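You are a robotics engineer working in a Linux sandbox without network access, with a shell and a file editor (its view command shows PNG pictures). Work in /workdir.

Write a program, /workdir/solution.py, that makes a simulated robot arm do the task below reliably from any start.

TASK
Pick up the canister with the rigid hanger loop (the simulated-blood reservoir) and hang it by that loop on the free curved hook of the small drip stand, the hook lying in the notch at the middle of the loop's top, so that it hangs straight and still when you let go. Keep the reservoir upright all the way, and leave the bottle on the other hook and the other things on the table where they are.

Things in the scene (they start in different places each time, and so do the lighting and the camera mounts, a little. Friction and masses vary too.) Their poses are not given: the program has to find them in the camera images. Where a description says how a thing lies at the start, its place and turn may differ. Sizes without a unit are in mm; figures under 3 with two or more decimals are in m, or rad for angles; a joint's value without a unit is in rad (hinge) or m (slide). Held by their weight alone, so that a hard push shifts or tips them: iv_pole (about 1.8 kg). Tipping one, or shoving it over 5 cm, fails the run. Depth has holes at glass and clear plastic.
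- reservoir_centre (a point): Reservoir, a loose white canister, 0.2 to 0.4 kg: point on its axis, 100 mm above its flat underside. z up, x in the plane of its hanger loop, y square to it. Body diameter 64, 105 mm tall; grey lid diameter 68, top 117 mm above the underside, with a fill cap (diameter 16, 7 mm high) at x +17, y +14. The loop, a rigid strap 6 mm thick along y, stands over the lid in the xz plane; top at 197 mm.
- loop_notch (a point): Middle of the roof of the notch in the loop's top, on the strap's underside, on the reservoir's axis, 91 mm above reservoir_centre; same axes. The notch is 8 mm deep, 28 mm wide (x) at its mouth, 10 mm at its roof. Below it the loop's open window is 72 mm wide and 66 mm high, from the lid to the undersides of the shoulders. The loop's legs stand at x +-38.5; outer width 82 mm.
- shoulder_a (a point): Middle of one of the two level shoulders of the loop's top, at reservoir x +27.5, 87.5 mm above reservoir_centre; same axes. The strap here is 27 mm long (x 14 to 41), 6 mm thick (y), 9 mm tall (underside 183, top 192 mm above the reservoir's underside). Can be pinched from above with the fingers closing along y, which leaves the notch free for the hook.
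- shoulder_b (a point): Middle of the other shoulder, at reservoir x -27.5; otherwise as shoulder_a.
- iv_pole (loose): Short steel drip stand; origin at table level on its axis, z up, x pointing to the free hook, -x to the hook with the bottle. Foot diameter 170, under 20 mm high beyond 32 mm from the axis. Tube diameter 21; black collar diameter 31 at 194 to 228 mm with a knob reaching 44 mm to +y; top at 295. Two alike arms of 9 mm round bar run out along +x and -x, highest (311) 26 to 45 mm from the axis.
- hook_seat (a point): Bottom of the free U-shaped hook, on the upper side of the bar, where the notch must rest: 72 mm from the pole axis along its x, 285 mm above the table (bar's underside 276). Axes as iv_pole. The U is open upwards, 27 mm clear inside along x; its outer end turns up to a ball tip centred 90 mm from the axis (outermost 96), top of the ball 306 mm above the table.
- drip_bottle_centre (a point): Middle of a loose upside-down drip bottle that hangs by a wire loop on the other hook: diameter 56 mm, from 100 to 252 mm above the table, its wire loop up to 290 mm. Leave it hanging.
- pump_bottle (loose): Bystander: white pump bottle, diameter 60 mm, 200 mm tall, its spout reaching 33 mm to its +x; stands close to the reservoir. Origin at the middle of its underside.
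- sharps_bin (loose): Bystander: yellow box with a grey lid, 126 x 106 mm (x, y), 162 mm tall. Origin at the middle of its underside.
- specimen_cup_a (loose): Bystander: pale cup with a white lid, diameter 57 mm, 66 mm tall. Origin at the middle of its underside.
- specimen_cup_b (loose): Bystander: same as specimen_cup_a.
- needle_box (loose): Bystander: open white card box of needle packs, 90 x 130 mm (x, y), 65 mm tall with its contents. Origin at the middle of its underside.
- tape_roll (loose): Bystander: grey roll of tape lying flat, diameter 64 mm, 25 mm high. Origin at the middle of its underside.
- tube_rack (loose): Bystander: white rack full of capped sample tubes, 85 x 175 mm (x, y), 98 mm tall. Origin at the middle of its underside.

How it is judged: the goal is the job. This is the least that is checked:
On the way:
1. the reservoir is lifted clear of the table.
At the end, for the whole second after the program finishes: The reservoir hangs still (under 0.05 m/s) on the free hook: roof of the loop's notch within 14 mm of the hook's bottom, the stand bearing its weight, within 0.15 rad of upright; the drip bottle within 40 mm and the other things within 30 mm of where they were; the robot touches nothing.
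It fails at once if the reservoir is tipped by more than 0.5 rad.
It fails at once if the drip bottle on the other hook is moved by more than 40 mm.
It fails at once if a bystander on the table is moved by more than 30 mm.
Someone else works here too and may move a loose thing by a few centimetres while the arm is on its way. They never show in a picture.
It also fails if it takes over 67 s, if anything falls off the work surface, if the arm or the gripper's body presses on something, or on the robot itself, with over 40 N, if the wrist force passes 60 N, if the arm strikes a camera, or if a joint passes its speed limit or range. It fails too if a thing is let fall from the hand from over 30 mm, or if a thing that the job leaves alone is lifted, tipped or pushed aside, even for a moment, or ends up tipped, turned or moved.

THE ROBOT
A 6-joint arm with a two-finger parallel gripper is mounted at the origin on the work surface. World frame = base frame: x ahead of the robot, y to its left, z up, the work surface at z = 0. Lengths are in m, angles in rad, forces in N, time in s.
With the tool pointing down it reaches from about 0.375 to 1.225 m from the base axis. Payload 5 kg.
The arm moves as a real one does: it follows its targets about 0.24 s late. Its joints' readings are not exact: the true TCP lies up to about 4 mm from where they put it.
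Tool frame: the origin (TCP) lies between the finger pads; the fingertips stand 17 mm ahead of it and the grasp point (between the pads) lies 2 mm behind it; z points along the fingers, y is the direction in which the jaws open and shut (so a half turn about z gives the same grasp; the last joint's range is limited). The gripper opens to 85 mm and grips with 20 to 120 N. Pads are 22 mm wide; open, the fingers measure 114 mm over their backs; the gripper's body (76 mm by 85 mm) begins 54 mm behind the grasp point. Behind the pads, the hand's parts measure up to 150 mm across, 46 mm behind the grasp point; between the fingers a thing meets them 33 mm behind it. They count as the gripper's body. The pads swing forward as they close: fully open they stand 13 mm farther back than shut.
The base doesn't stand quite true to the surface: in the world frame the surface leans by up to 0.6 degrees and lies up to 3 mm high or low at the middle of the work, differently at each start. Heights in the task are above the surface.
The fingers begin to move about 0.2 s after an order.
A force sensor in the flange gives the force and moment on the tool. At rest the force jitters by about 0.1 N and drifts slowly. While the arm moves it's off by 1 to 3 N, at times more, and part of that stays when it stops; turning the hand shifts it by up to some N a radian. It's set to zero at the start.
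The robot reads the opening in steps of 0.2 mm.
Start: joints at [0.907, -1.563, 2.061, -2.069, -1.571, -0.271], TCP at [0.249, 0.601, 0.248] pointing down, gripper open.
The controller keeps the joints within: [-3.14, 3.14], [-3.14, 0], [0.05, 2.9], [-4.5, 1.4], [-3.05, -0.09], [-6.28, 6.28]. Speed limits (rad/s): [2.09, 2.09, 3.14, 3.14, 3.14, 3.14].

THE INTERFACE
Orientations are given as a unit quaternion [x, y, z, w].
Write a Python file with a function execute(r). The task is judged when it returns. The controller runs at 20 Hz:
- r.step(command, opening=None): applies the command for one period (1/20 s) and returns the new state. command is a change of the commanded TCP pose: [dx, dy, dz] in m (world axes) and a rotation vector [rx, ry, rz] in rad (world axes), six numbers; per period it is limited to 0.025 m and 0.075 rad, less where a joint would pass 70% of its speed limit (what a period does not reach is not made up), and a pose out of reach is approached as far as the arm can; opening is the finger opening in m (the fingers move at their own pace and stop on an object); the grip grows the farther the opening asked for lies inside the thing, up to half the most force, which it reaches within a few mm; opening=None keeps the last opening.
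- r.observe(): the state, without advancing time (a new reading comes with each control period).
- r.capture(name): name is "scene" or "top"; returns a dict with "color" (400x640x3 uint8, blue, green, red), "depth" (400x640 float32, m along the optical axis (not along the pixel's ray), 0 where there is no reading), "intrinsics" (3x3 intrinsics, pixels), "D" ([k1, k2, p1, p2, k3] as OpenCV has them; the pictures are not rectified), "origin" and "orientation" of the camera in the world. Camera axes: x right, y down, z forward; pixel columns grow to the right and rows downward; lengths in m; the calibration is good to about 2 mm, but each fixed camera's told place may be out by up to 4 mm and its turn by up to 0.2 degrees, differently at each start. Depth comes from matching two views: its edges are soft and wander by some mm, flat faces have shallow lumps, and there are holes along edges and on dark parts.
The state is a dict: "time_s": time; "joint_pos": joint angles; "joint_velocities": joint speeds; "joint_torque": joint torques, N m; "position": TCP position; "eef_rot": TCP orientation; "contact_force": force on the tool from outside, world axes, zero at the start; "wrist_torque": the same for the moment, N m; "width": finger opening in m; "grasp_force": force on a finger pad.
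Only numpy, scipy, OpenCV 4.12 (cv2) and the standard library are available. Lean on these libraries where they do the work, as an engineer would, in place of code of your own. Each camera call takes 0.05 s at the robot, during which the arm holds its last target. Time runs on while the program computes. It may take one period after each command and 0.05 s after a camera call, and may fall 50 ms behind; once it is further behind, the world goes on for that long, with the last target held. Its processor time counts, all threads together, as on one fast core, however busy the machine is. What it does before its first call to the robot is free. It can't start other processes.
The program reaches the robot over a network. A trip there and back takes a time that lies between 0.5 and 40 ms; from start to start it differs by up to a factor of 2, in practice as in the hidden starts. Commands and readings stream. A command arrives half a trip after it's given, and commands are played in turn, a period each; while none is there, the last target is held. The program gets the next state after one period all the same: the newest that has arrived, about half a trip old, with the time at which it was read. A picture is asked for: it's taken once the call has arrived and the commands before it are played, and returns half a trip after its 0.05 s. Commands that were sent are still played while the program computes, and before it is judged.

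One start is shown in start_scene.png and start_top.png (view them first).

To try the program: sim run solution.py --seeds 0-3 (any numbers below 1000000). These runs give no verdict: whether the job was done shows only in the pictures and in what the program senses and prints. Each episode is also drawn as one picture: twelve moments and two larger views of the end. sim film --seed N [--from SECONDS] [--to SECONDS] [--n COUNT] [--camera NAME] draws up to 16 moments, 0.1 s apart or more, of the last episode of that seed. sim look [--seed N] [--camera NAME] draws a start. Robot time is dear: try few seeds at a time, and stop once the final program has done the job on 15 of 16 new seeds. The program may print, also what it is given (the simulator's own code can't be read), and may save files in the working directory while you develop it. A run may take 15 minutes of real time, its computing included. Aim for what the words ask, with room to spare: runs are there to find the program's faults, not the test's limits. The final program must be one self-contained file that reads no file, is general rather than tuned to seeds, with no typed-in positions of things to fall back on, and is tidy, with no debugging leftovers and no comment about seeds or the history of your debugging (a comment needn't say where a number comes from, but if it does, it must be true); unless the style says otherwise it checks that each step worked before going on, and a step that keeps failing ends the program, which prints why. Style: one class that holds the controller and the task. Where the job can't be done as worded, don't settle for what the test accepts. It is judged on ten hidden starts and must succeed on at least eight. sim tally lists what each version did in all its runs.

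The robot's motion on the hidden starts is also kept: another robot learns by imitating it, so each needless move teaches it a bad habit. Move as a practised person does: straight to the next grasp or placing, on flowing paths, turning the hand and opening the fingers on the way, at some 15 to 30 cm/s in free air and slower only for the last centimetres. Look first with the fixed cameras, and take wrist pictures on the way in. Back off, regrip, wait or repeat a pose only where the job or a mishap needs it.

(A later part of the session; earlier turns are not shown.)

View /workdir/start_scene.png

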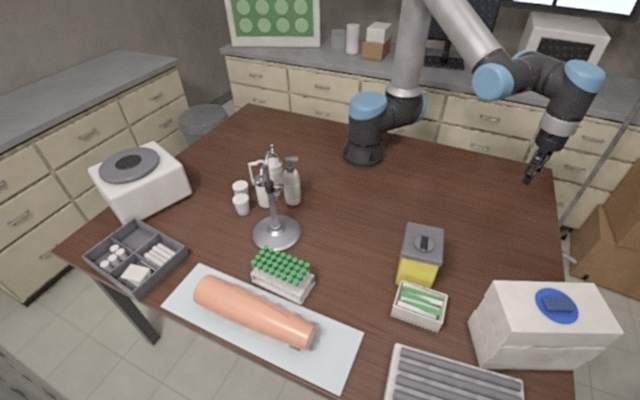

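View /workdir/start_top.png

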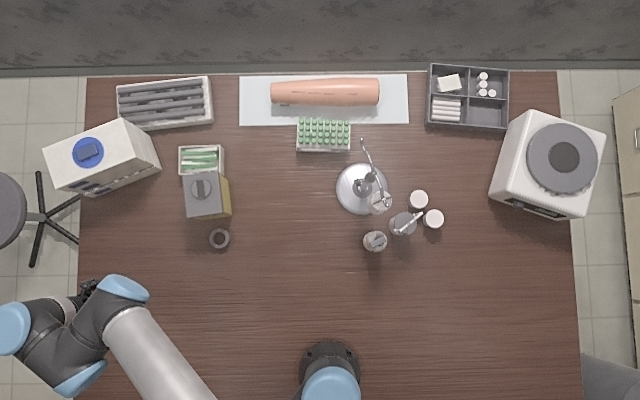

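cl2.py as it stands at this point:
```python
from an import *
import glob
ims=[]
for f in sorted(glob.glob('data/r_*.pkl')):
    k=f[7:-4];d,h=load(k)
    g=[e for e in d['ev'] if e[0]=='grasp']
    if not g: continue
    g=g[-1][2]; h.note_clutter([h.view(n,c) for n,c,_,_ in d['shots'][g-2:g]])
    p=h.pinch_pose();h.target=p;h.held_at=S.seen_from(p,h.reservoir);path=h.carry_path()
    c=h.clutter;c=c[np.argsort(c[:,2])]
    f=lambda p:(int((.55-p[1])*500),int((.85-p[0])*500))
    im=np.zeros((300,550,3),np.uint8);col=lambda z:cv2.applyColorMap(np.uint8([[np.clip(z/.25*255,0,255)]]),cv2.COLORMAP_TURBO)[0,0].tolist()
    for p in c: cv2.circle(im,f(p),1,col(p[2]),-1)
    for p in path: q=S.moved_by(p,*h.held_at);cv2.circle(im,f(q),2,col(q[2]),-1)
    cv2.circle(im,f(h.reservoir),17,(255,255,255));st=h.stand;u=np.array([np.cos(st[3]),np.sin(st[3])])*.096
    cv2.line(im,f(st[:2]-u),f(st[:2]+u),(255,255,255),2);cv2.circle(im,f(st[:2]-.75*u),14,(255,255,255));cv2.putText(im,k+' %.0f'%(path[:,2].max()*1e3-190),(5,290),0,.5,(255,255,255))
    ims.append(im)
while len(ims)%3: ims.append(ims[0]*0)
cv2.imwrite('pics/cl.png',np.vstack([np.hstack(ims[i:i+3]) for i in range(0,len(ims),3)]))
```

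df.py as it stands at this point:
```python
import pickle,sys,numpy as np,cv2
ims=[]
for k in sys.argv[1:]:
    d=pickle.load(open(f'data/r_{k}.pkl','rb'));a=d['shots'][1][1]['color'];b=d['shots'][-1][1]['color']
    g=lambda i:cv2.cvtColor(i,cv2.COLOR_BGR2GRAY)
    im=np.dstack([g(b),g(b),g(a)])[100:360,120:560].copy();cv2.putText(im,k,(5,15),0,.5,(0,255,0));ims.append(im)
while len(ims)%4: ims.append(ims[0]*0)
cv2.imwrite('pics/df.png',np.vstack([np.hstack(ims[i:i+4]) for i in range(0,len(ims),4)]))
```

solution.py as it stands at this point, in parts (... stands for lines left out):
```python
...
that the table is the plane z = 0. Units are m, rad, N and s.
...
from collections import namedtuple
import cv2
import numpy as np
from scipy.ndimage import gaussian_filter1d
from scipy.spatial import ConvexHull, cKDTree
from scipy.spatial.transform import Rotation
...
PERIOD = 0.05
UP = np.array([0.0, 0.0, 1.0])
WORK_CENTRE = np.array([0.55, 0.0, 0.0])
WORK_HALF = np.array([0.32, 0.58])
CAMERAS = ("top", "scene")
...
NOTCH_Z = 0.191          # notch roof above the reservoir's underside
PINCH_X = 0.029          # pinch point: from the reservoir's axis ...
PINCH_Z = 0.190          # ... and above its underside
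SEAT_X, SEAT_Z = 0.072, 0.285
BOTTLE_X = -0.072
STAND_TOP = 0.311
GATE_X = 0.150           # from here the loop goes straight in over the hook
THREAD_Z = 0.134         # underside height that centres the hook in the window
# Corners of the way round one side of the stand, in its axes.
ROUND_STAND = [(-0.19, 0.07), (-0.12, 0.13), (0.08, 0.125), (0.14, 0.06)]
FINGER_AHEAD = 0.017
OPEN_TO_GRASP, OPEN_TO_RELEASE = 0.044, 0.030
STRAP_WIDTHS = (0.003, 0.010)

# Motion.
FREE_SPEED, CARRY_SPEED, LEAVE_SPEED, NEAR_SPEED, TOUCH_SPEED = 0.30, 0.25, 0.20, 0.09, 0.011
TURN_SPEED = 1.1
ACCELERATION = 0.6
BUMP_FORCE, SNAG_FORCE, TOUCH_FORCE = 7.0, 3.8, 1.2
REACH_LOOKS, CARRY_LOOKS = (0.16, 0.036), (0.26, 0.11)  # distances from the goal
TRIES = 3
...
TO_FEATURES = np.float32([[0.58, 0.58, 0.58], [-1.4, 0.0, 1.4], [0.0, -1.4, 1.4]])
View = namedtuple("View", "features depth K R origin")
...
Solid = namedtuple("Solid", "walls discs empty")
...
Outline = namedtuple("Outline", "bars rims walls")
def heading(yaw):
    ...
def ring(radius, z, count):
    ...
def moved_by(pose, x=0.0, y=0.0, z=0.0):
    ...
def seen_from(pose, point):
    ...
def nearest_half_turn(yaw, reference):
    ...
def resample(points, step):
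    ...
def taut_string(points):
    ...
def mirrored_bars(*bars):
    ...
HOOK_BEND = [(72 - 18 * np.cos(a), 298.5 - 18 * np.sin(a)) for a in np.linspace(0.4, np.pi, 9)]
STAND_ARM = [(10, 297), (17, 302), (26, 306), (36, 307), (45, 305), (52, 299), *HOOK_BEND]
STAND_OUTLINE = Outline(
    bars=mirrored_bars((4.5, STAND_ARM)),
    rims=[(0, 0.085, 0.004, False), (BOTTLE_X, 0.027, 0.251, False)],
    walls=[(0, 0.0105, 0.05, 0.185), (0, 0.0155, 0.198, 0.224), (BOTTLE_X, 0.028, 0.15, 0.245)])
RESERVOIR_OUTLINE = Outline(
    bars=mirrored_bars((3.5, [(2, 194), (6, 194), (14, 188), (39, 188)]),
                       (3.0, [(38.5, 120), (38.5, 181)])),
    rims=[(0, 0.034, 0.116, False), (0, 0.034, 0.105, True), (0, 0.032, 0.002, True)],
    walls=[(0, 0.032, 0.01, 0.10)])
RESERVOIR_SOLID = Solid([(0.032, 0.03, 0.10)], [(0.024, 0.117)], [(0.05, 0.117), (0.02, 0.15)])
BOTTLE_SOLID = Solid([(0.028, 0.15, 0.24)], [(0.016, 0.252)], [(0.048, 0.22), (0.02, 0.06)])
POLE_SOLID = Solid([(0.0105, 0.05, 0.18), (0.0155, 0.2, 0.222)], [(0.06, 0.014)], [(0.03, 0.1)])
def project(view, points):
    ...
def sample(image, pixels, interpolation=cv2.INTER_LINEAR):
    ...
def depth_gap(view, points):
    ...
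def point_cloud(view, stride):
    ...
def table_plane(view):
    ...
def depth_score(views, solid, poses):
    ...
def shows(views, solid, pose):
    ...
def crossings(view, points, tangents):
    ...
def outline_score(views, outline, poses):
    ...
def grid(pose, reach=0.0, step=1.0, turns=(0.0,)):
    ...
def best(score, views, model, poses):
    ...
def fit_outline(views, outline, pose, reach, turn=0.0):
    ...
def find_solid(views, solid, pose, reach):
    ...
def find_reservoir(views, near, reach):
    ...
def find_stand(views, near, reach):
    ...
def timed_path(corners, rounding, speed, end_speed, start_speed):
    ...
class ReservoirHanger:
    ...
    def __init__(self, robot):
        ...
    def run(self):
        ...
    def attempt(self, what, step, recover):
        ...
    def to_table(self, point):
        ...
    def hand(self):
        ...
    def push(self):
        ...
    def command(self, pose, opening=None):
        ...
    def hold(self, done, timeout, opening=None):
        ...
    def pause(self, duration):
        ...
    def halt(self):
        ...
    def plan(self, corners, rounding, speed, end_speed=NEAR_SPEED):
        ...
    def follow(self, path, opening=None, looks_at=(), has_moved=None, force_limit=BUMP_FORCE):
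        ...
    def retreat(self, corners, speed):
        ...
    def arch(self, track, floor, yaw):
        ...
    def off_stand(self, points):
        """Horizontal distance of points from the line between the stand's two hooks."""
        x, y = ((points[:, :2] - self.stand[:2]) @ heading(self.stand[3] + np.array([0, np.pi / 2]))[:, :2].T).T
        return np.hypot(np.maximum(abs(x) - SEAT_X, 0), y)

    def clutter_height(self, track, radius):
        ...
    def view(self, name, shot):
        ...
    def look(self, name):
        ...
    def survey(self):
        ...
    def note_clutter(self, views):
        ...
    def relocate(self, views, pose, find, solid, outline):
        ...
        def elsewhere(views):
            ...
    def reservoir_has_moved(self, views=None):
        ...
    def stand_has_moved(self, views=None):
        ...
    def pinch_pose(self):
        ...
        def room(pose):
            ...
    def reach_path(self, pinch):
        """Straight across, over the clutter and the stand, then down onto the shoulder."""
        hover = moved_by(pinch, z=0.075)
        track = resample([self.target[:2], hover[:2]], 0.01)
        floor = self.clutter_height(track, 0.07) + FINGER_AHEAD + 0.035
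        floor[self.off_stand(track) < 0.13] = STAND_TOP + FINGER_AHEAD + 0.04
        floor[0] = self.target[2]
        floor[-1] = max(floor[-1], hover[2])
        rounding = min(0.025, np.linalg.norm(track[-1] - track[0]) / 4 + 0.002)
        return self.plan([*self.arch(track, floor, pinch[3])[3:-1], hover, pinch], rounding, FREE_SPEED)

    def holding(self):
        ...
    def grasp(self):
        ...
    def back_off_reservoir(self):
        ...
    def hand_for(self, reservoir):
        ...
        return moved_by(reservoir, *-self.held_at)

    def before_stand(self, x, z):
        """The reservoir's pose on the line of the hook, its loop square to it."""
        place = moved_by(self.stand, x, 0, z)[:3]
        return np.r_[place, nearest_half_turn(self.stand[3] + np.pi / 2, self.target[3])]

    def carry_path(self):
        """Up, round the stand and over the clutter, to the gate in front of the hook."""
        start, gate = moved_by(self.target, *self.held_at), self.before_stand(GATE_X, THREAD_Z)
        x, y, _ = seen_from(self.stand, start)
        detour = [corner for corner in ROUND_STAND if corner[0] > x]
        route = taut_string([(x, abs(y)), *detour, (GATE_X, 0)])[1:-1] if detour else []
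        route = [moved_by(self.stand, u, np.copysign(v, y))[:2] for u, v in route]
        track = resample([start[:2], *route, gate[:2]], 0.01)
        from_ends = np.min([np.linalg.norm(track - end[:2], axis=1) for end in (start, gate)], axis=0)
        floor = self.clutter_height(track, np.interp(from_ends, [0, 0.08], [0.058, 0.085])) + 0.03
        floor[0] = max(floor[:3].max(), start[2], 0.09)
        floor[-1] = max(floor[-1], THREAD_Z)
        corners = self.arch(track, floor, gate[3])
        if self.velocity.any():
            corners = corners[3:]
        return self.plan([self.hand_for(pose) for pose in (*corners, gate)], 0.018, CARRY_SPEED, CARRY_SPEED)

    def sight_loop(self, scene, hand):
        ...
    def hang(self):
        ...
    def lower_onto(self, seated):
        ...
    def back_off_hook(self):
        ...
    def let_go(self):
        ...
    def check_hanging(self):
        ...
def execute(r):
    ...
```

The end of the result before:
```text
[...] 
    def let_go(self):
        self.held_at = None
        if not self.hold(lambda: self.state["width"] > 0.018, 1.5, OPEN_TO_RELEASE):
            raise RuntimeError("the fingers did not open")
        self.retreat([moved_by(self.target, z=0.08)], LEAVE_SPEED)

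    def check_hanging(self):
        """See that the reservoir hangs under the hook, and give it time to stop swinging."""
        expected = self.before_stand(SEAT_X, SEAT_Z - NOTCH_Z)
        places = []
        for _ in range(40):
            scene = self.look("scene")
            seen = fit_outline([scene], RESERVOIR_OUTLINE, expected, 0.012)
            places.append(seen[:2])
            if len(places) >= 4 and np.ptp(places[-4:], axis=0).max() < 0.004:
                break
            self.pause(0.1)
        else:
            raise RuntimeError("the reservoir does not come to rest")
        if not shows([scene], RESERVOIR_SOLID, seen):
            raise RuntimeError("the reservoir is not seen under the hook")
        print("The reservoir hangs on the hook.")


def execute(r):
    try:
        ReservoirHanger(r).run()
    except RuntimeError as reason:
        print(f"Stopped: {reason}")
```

```bash
cd /workdir; python3 - <<'E'
s=open('solution.py').read()
def rep(a,b):
    global s
    assert s.count(a)==1,a
    s=s.replace(a,b)
rep("FINGER_AHEAD = 0.017\n","INNER_REACH = 0.385\nFINGER_AHEAD = 0.017\n")
rep('''        track = resample([self.target[:2], hover[:2]], 0.01)
''','''        track = resample([self.target[:2], hover[:2]], 0.01)
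        radius = np.linalg.norm(track, axis=1, keepdims=True)
        track *= np.maximum(1, min(INNER_REACH, radius[[0, -1]].min()) / radius)
''')
a=s.index('        x, y, _ = seen_from(self.stand, start)');b=s.index('        from_ends =')
s=s[:a]+"        track = self.way_round(start, gate)\n"+s[b:]
rep('''    def carry_path(self):''','''    def way_round(self, start, gate):
        """The shortest xy track past the stand that stays within the arm's reach."""
        x, y, _ = seen_from(self.stand, start)
        detour = [corner for corner in ROUND_STAND if corner[0] > x]
        behind_stand = len(detour) == len(ROUND_STAND)
        tracks = []
        for side in (1, -1) if behind_stand else (np.copysign(1, y),):
            route = taut_string([(x, side * y), *detour, (GATE_X, 0)])[1:-1] if detour else []
            route = [moved_by(self.stand, u, side * v)[:2] for u, v in route]
            tracks.append(resample([start[:2], *route, gate[:2]], 0.01))
        return min(tracks, key=lambda track: (np.linalg.norm(track, axis=1).min() < INNER_REACH, len(track)))

    def carry_path(self):''')
rep('''        x, y = ((points[:, :2] - self.stand[:2]) @ heading(self.stand[3] + np.array([0, np.pi / 2]))[:, :2].T).T
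''','''        axes = heading(self.stand[3] + np.array([0, np.pi / 2]))[:, :2]
        x, y = axes @ (points[:, :2] - self.stand[:2]).T
''')
open('solution.py','w').write(s)
E
python3 cl2.py && sim run solution.py --seeds 100-107
```

```text
seed 100: ran (12.02 s, 0.14 s of it while the program computed)
  peaks (forces smoothed over 0.04 s; joint_speed as a share of its limit): {'wrist_N': 5.05, 'joint_speed': 0.33}
  printed:
    The reservoir hangs on the hook.
seed 101: ran (13.1 s, 0.17 s of it while the program computed)
  peaks (forces smoothed over 0.04 s; joint_speed as a share of its limit): {'wrist_N': 4.3, 'joint_speed': 0.47}
  printed:
    The reservoir hangs on the hook.
seed 102: ran (12.1 s, 0.23 s of it while the program computed)
  peaks (forces smoothed over 0.04 s; joint_speed as a share of its limit): {'wrist_N': 4.19, 'joint_speed': 0.45}
  printed:
    The reservoir hangs on the hook.
seed 103: ran (11.43 s, 0.22 s of it while the program computed)
  peaks (forces smoothed over 0.04 s; joint_speed as a share of its limit): {'wrist_N': 4.87, 'joint_speed': 0.33}
  printed:
    The reservoir hangs on the hook.
seed 104: ran (14.22 s, 0.14 s of it while the program computed)
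  peaks (forces smoothed over 0.04 s; joint_speed as a share of its limit): {'wrist_N': 4.69, 'joint_speed': 0.38}
  printed:
    The reservoir hangs on the hook.
seed 105: ran (11.1 s, 0.12 s of it while the program computed)
  peaks (forces smoothed over 0.04 s; joint_speed as a share of its limit): {'wrist_N': 3.31, 'joint_speed': 0.31}
  printed:
    The reservoir hangs on the hook.
seed 106: ran (12.77 s, 0.15 s of it while the program computed)
  peaks (forces smoothed over 0.04 s; joint_speed as a share of its limit): {'wrist_N': 4.37, 'joint_speed': 0.41}
  printed:
    The reservoir hangs on the hook.
seed 107: ran (13.64 s, 0.17 s of it while the program computed)
  peaks (forces smoothed over 0.04 s; joint_speed as a share of its limit): {'wrist_N': 3.38, 'joint_speed': 0.38}
  printed:
    The reservoir hangs on the hook.
seed 100 drawn, picture: /workdir/pics/film_29_100.png
seed 101 drawn, picture: /workdir/pics/film_29_101.png
seed 102 drawn, picture: /workdir/pics/film_29_102.png
seed 103 drawn, picture: /workdir/pics/film_29_103.png
seed 104 drawn, picture: /workdir/pics/film_29_104.png
seed 105 drawn, picture: /workdir/pics/film_29_105.png
seed 106 drawn, picture: /workdir/pics/film_29_106.png
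seed 107 drawn, picture: /workdir/pics/film_29_107.png
8 run
```

```bash
cd /workdir; sim run solution.py --seeds 108-115; cat > ends.py <<'E'
import cv2,glob,sys,numpy as np
ims=[]
for k in range(100,116):
    im=cv2.imread(sorted(glob.glob(f'pics/film_*_{k}.png'))[-1])
    e=cv2.resize(im[675+90:675+350,600+130:600+450],None,fx=1.5,fy=1.5,interpolation=cv2.INTER_CUBIC);cv2.putText(e,str(k),(5,20),0,.7,(0,255,255),2);ims.append(e)
cv2.imwrite('pics/ends.png',np.vstack([np.hstack(ims[i:i+4]) for i in range(0,16,4)]))
E
python3 ends.py
```

View /workdir/pics/ends.png

```text
seed 108: ran (12.52 s, 0.25 s of it while the program computed)
  peaks (forces smoothed over 0.04 s; joint_speed as a share of its limit): {'wrist_N': 4.77, 'joint_speed': 0.39}
  printed:
    The reservoir hangs on the hook.
seed 109: ran (10.54 s, 0.16 s of it while the program computed)
  peaks (forces smoothed over 0.04 s; joint_speed as a share of its limit): {'wrist_N': 4.39, 'joint_speed': 0.38}
  printed:
    The reservoir hangs on the hook.
seed 110: ran (13.3 s, 0.23 s of it while the program computed)
  peaks (forces smoothed over 0.04 s; joint_speed as a share of its limit): {'wrist_N': 4.9, 'joint_speed': 0.39}
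  printed:
    The reservoir hangs on the hook.
seed 111: ran (12.25 s, 0.12 s of it while the program computed)
  peaks (forces smoothed over 0.04 s; joint_speed as a share of its limit): {'wrist_N': 5.24, 'joint_speed': 0.46}
  printed:
    The reservoir hangs on the hook.
seed 112: ran (11.67 s, 0.25 s of it while the program computed)
  peaks (forces smoothed over 0.04 s; joint_speed as a share of its limit): {'wrist_N': 5.35, 'joint_speed': 0.43}
  printed:
    The reservoir hangs on the hook.
seed 113: ran (14.06 s, 0.13 s of it while the program computed)
  peaks (forces smoothed over 0.04 s; joint_speed as a share of its limit): {'wrist_N': 4.95, 'joint_speed': 0.38}
  printed:
    The reservoir hangs on the hook.
seed 114: ran (12.61 s, 0.13 s of it while the program computed)
  peaks (forces smoothed over 0.04 s; joint_speed as a share of its limit): {'wrist_N': 4.86, 'joint_speed': 0.4}
  printed:
    The reservoir hangs on the hook.
seed 115: ran (11.79 s, 0.12 s of it while the program computed)
  peaks (forces smoothed over 0.04 s; joint_speed as a share of its limit): {'wrist_N': 4.85, 'joint_speed': 0.23}
  printed:
    The reservoir hangs on the hook.
seed 108 drawn, picture: /workdir/pics/film_37_108.png
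seed 109 drawn, picture: /workdir/pics/film_37_109.png
seed 110 drawn, picture: /workdir/pics/film_37_110.png
seed 111 drawn, picture: /workdir/pics/film_37_111.png
seed 112 drawn, picture: /workdir/pics/film_37_112.png
seed 113 drawn, picture: /workdir/pics/film_37_113.png
seed 114 drawn, picture: /workdir/pics/film_37_114.png
seed 115 drawn, picture: /workdir/pics/film_37_115.png
8 run
```

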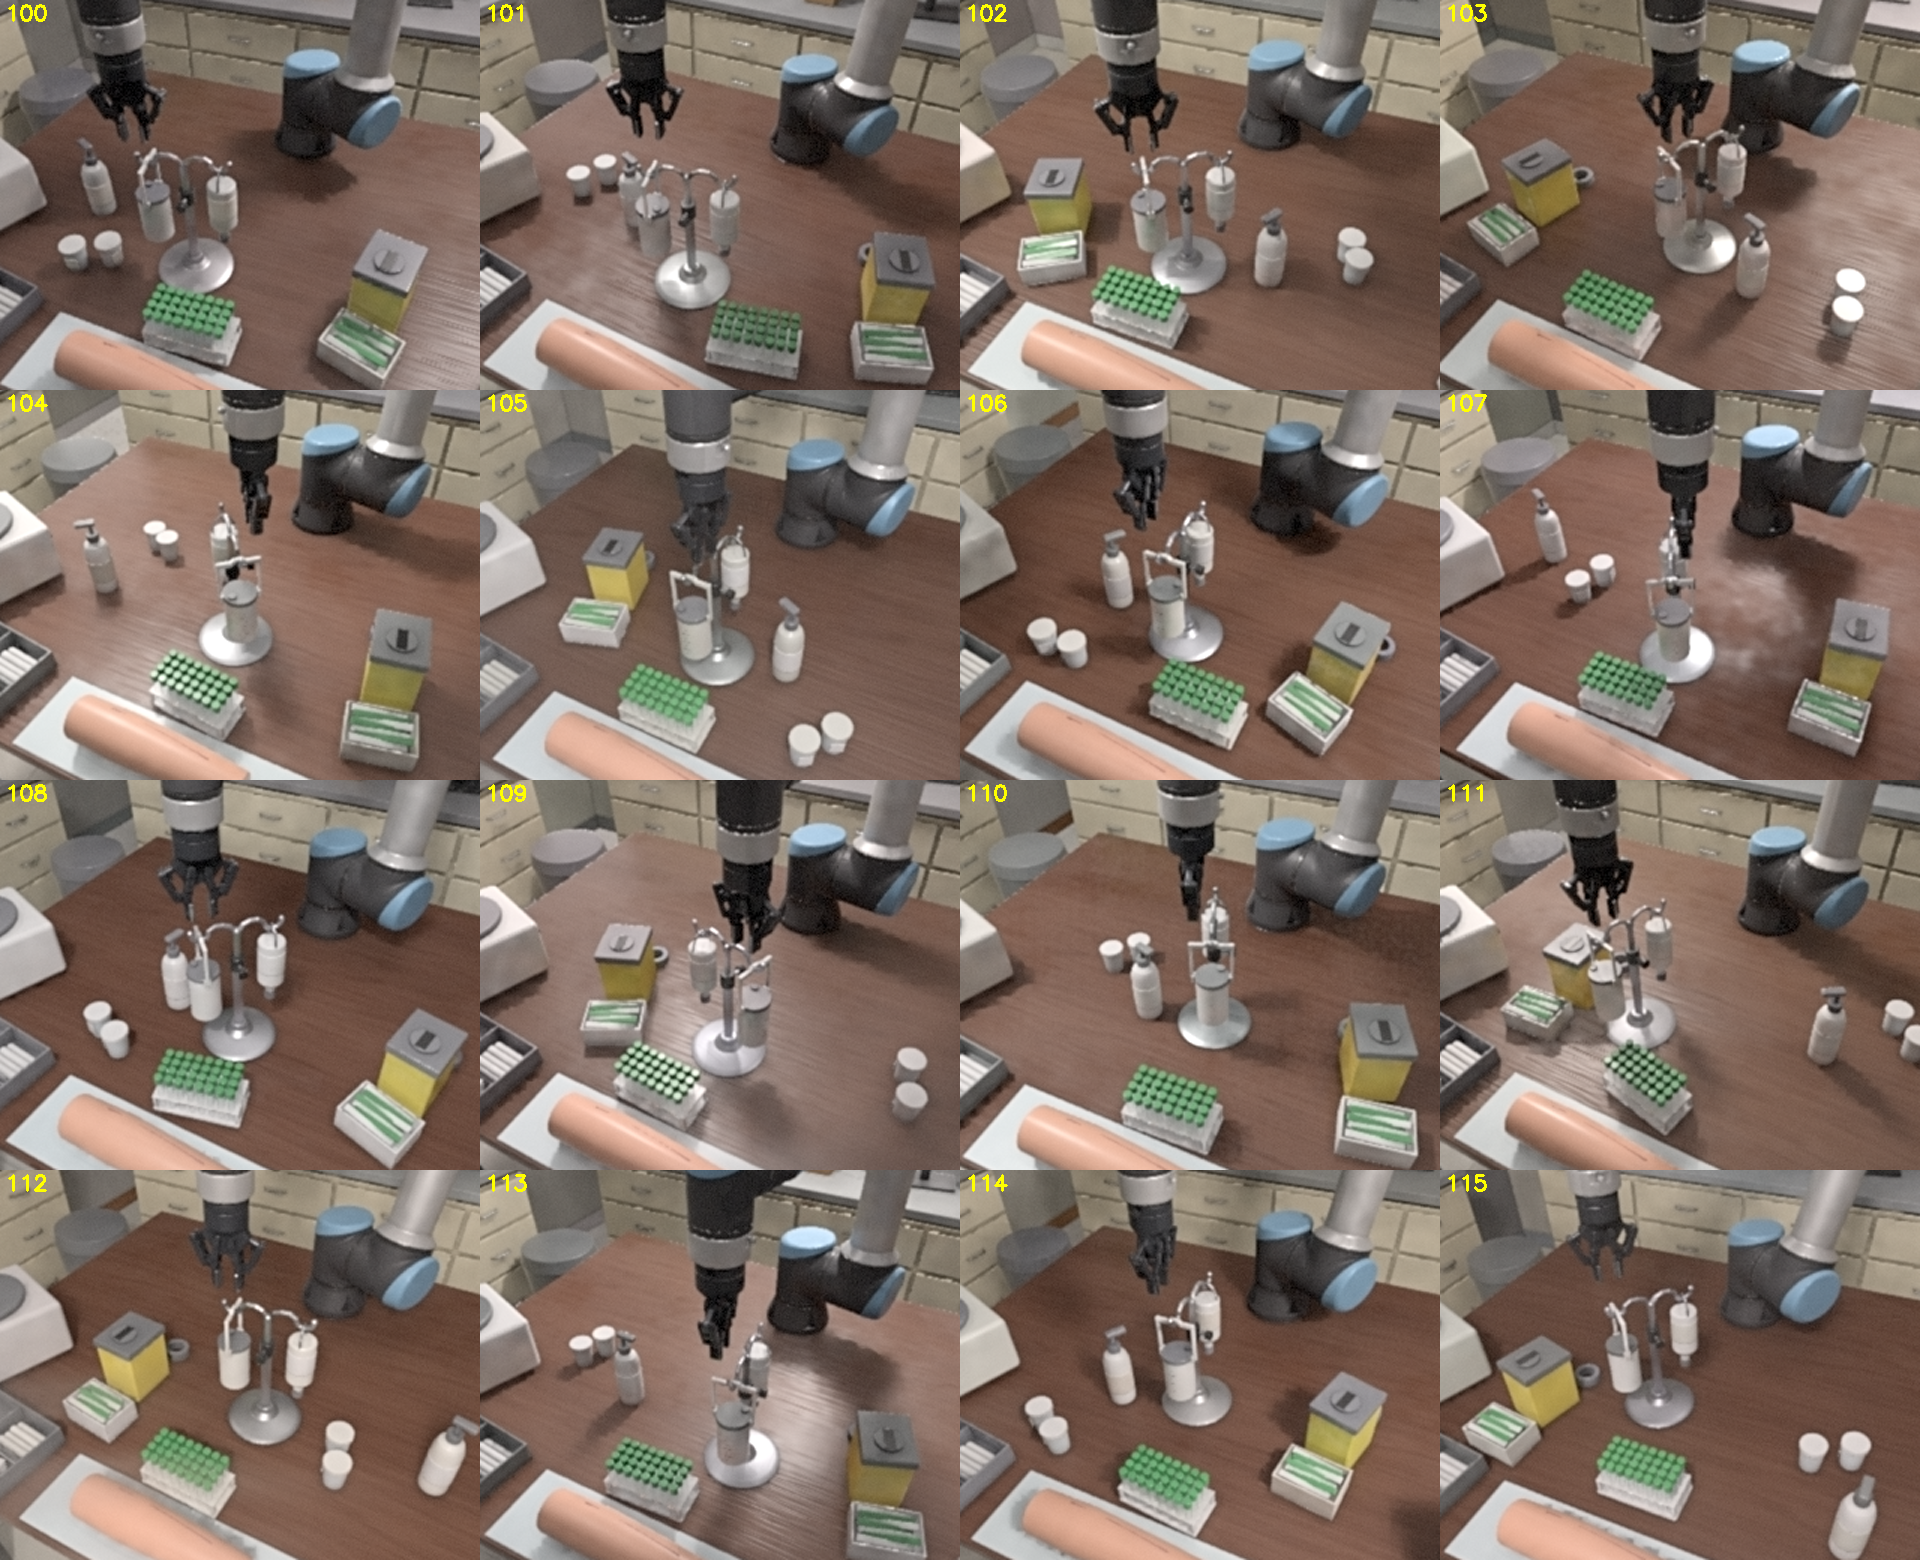

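```bash
cd /workdir; python3 - <<'E'
import cv2,glob,numpy as np
ims=[]
for k in range(100,116):
    im=cv2.cvtColor(cv2.imread(sorted(glob.glob(f'pics/film_*_{k}.png'))[-1]),cv2.COLOR_BGR2GRAY)
    a=im[:225,:300];b=im[450:675,900:1200]
    e=cv2.resize(np.dstack([b,b,a])[50:190,50:250],None,fx=2.4,fy=2.4,interpolation=cv2.INTER_CUBIC);cv2.putText(e,str(k),(5,20),0,.7,(0,255,255),2);ims.append(e)
cv2.imwrite('pics/df.png',np.vstack([np.hstack(ims[i:i+4]) for i in range(0,16,4)]))
E
sim tally; grep -n -i -E "seed|pickle|open\(" solution.py
```

View /workdir/pics/df.png

View /workdir/pics/film_37_109.png

```text
version 1, grab.py: 6 runs, on seeds 0-5; peak wrist force 0 N, highest fall 0 mm, largest shift of a thing to be left alone 0 mm
version 2, dev.py: 3 runs, on seeds 0-2; peak wrist force 5 N, highest fall 0 mm, largest shift of a thing to be left alone 0 mm
version 3, dev.py: 6 runs, on seeds 3-8; peak wrist force 7 N, highest fall 0 mm, largest shift of a thing to be left alone 0 mm
version 4, devA.py: 1 runs, on seeds 9; peak wrist force 5 N, highest fall 0 mm, largest shift of a thing to be left alone 0 mm
version 5, devB.py: 1 runs, on seeds 10; peak wrist force 5 N, highest fall 0 mm, largest shift of a thing to be left alone 0 mm
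version 6, devC.py: 1 runs, on seeds 11; peak wrist force 61 N, highest fall 0 mm, largest shift of a thing to be left alone 0 mm
version 7, devA.py: 1 runs, on seeds 11; peak wrist force 8 N, highest fall 0 mm, largest shift of a thing to be left alone 0 mm
version 8, devB.py: 1 runs, on seeds 12; peak wrist force 7 N, highest fall 0 mm, largest shift of a thing to be left alone 67 mm
version 9, devB.py: 1 runs, on seeds 12; peak wrist force 7 N, highest fall 0 mm, largest shift of a thing to be left alone 0 mm
version 10, solution.py as it stands: 16 runs, on seeds 100-115; peak wrist force 5 N, highest fall 0 mm, largest shift of a thing to be left alone 0 mm
```

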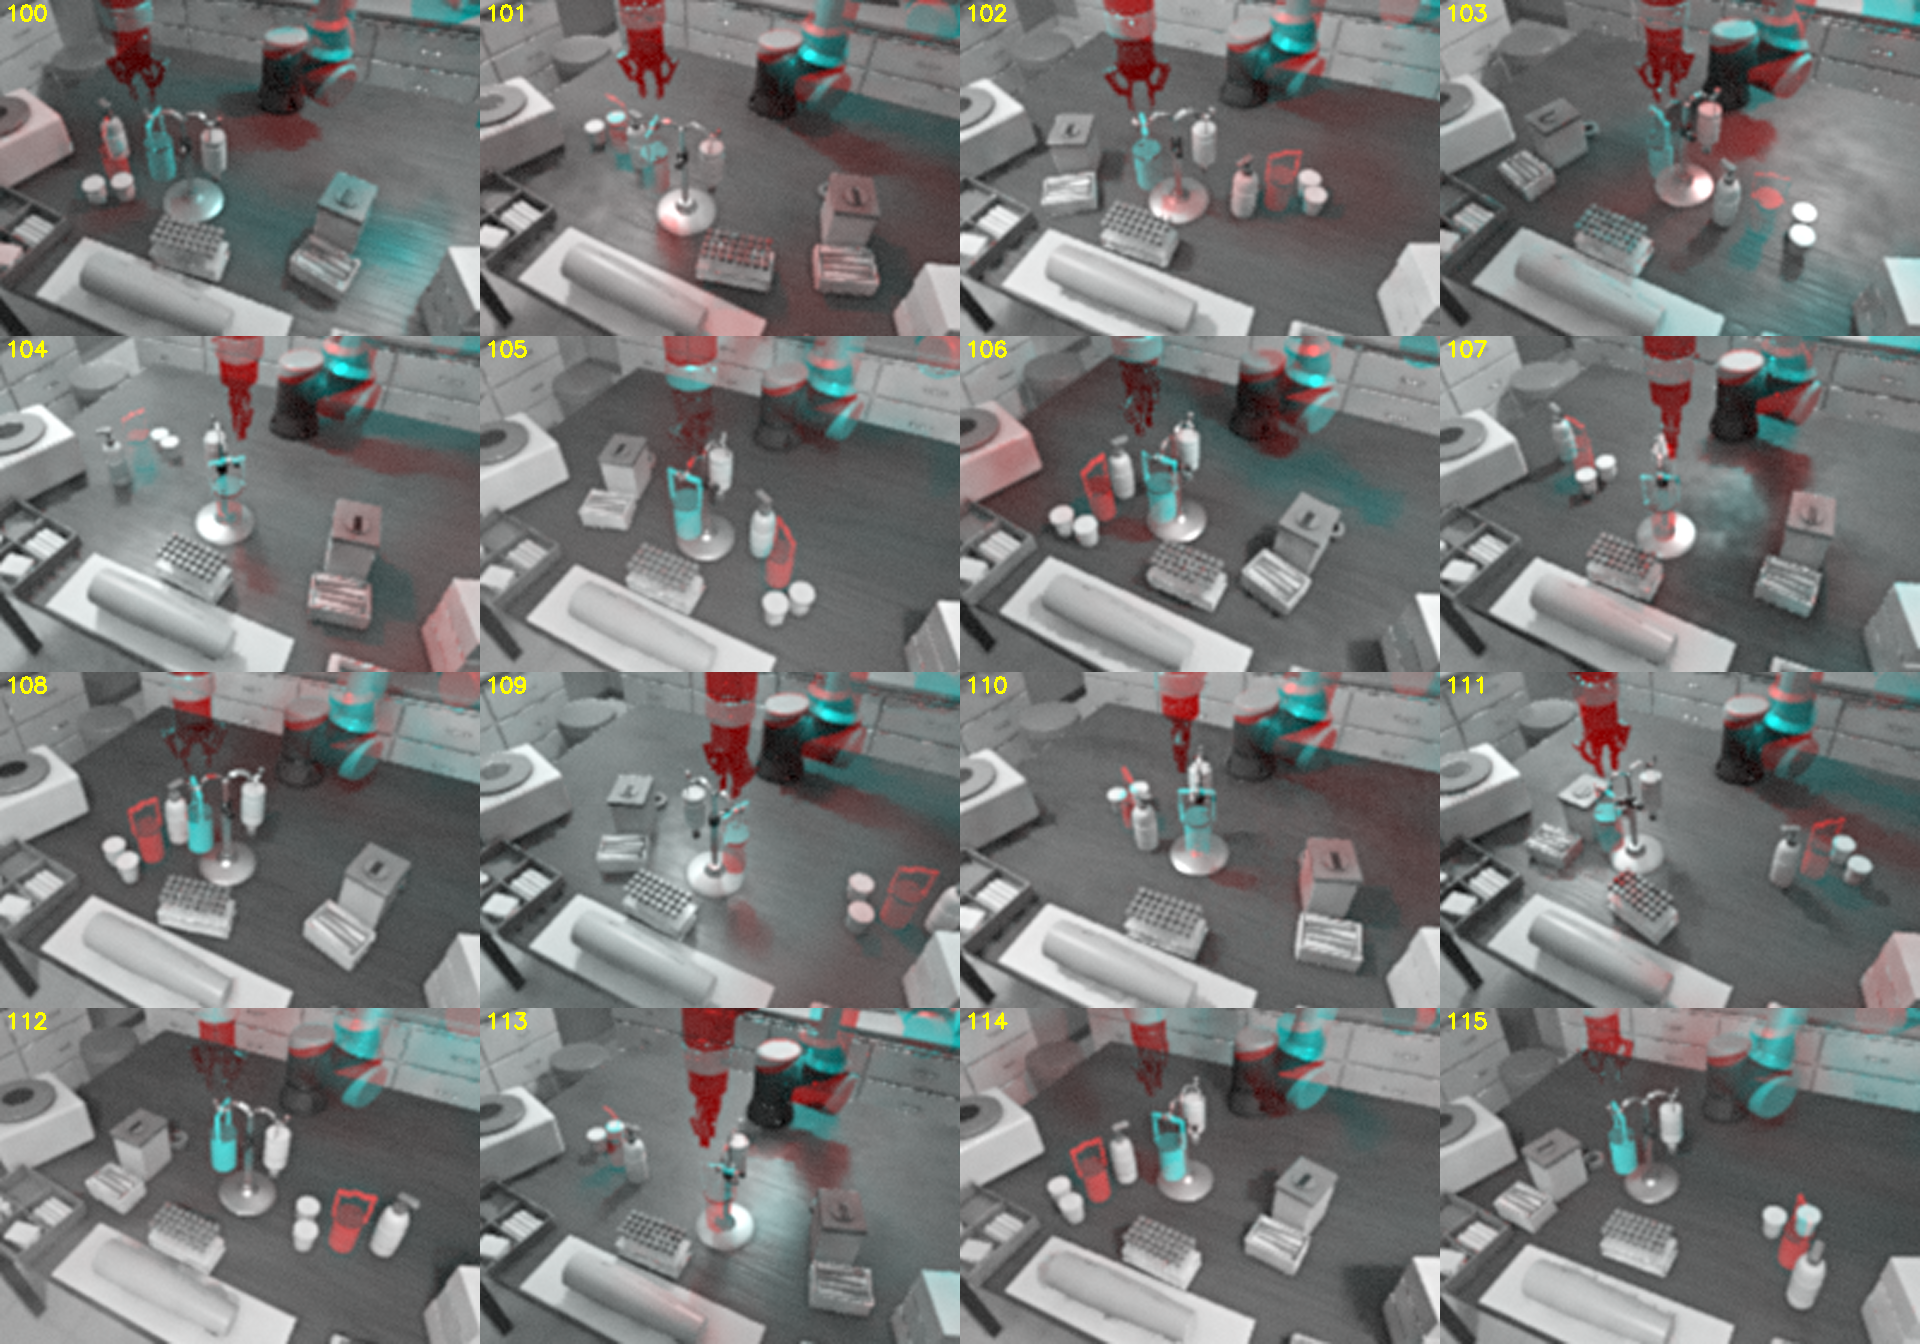

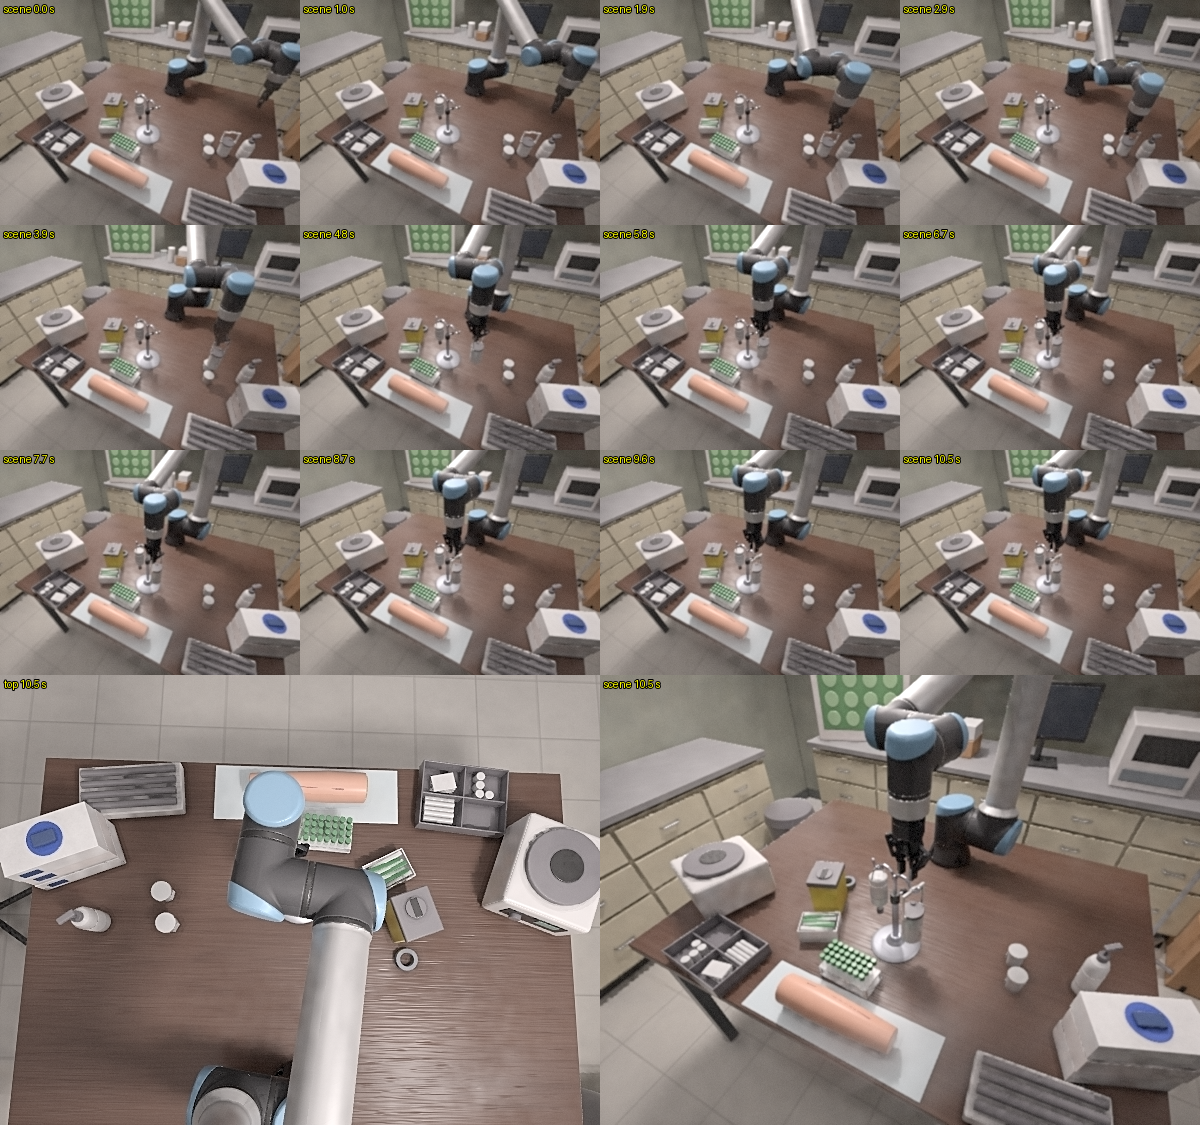

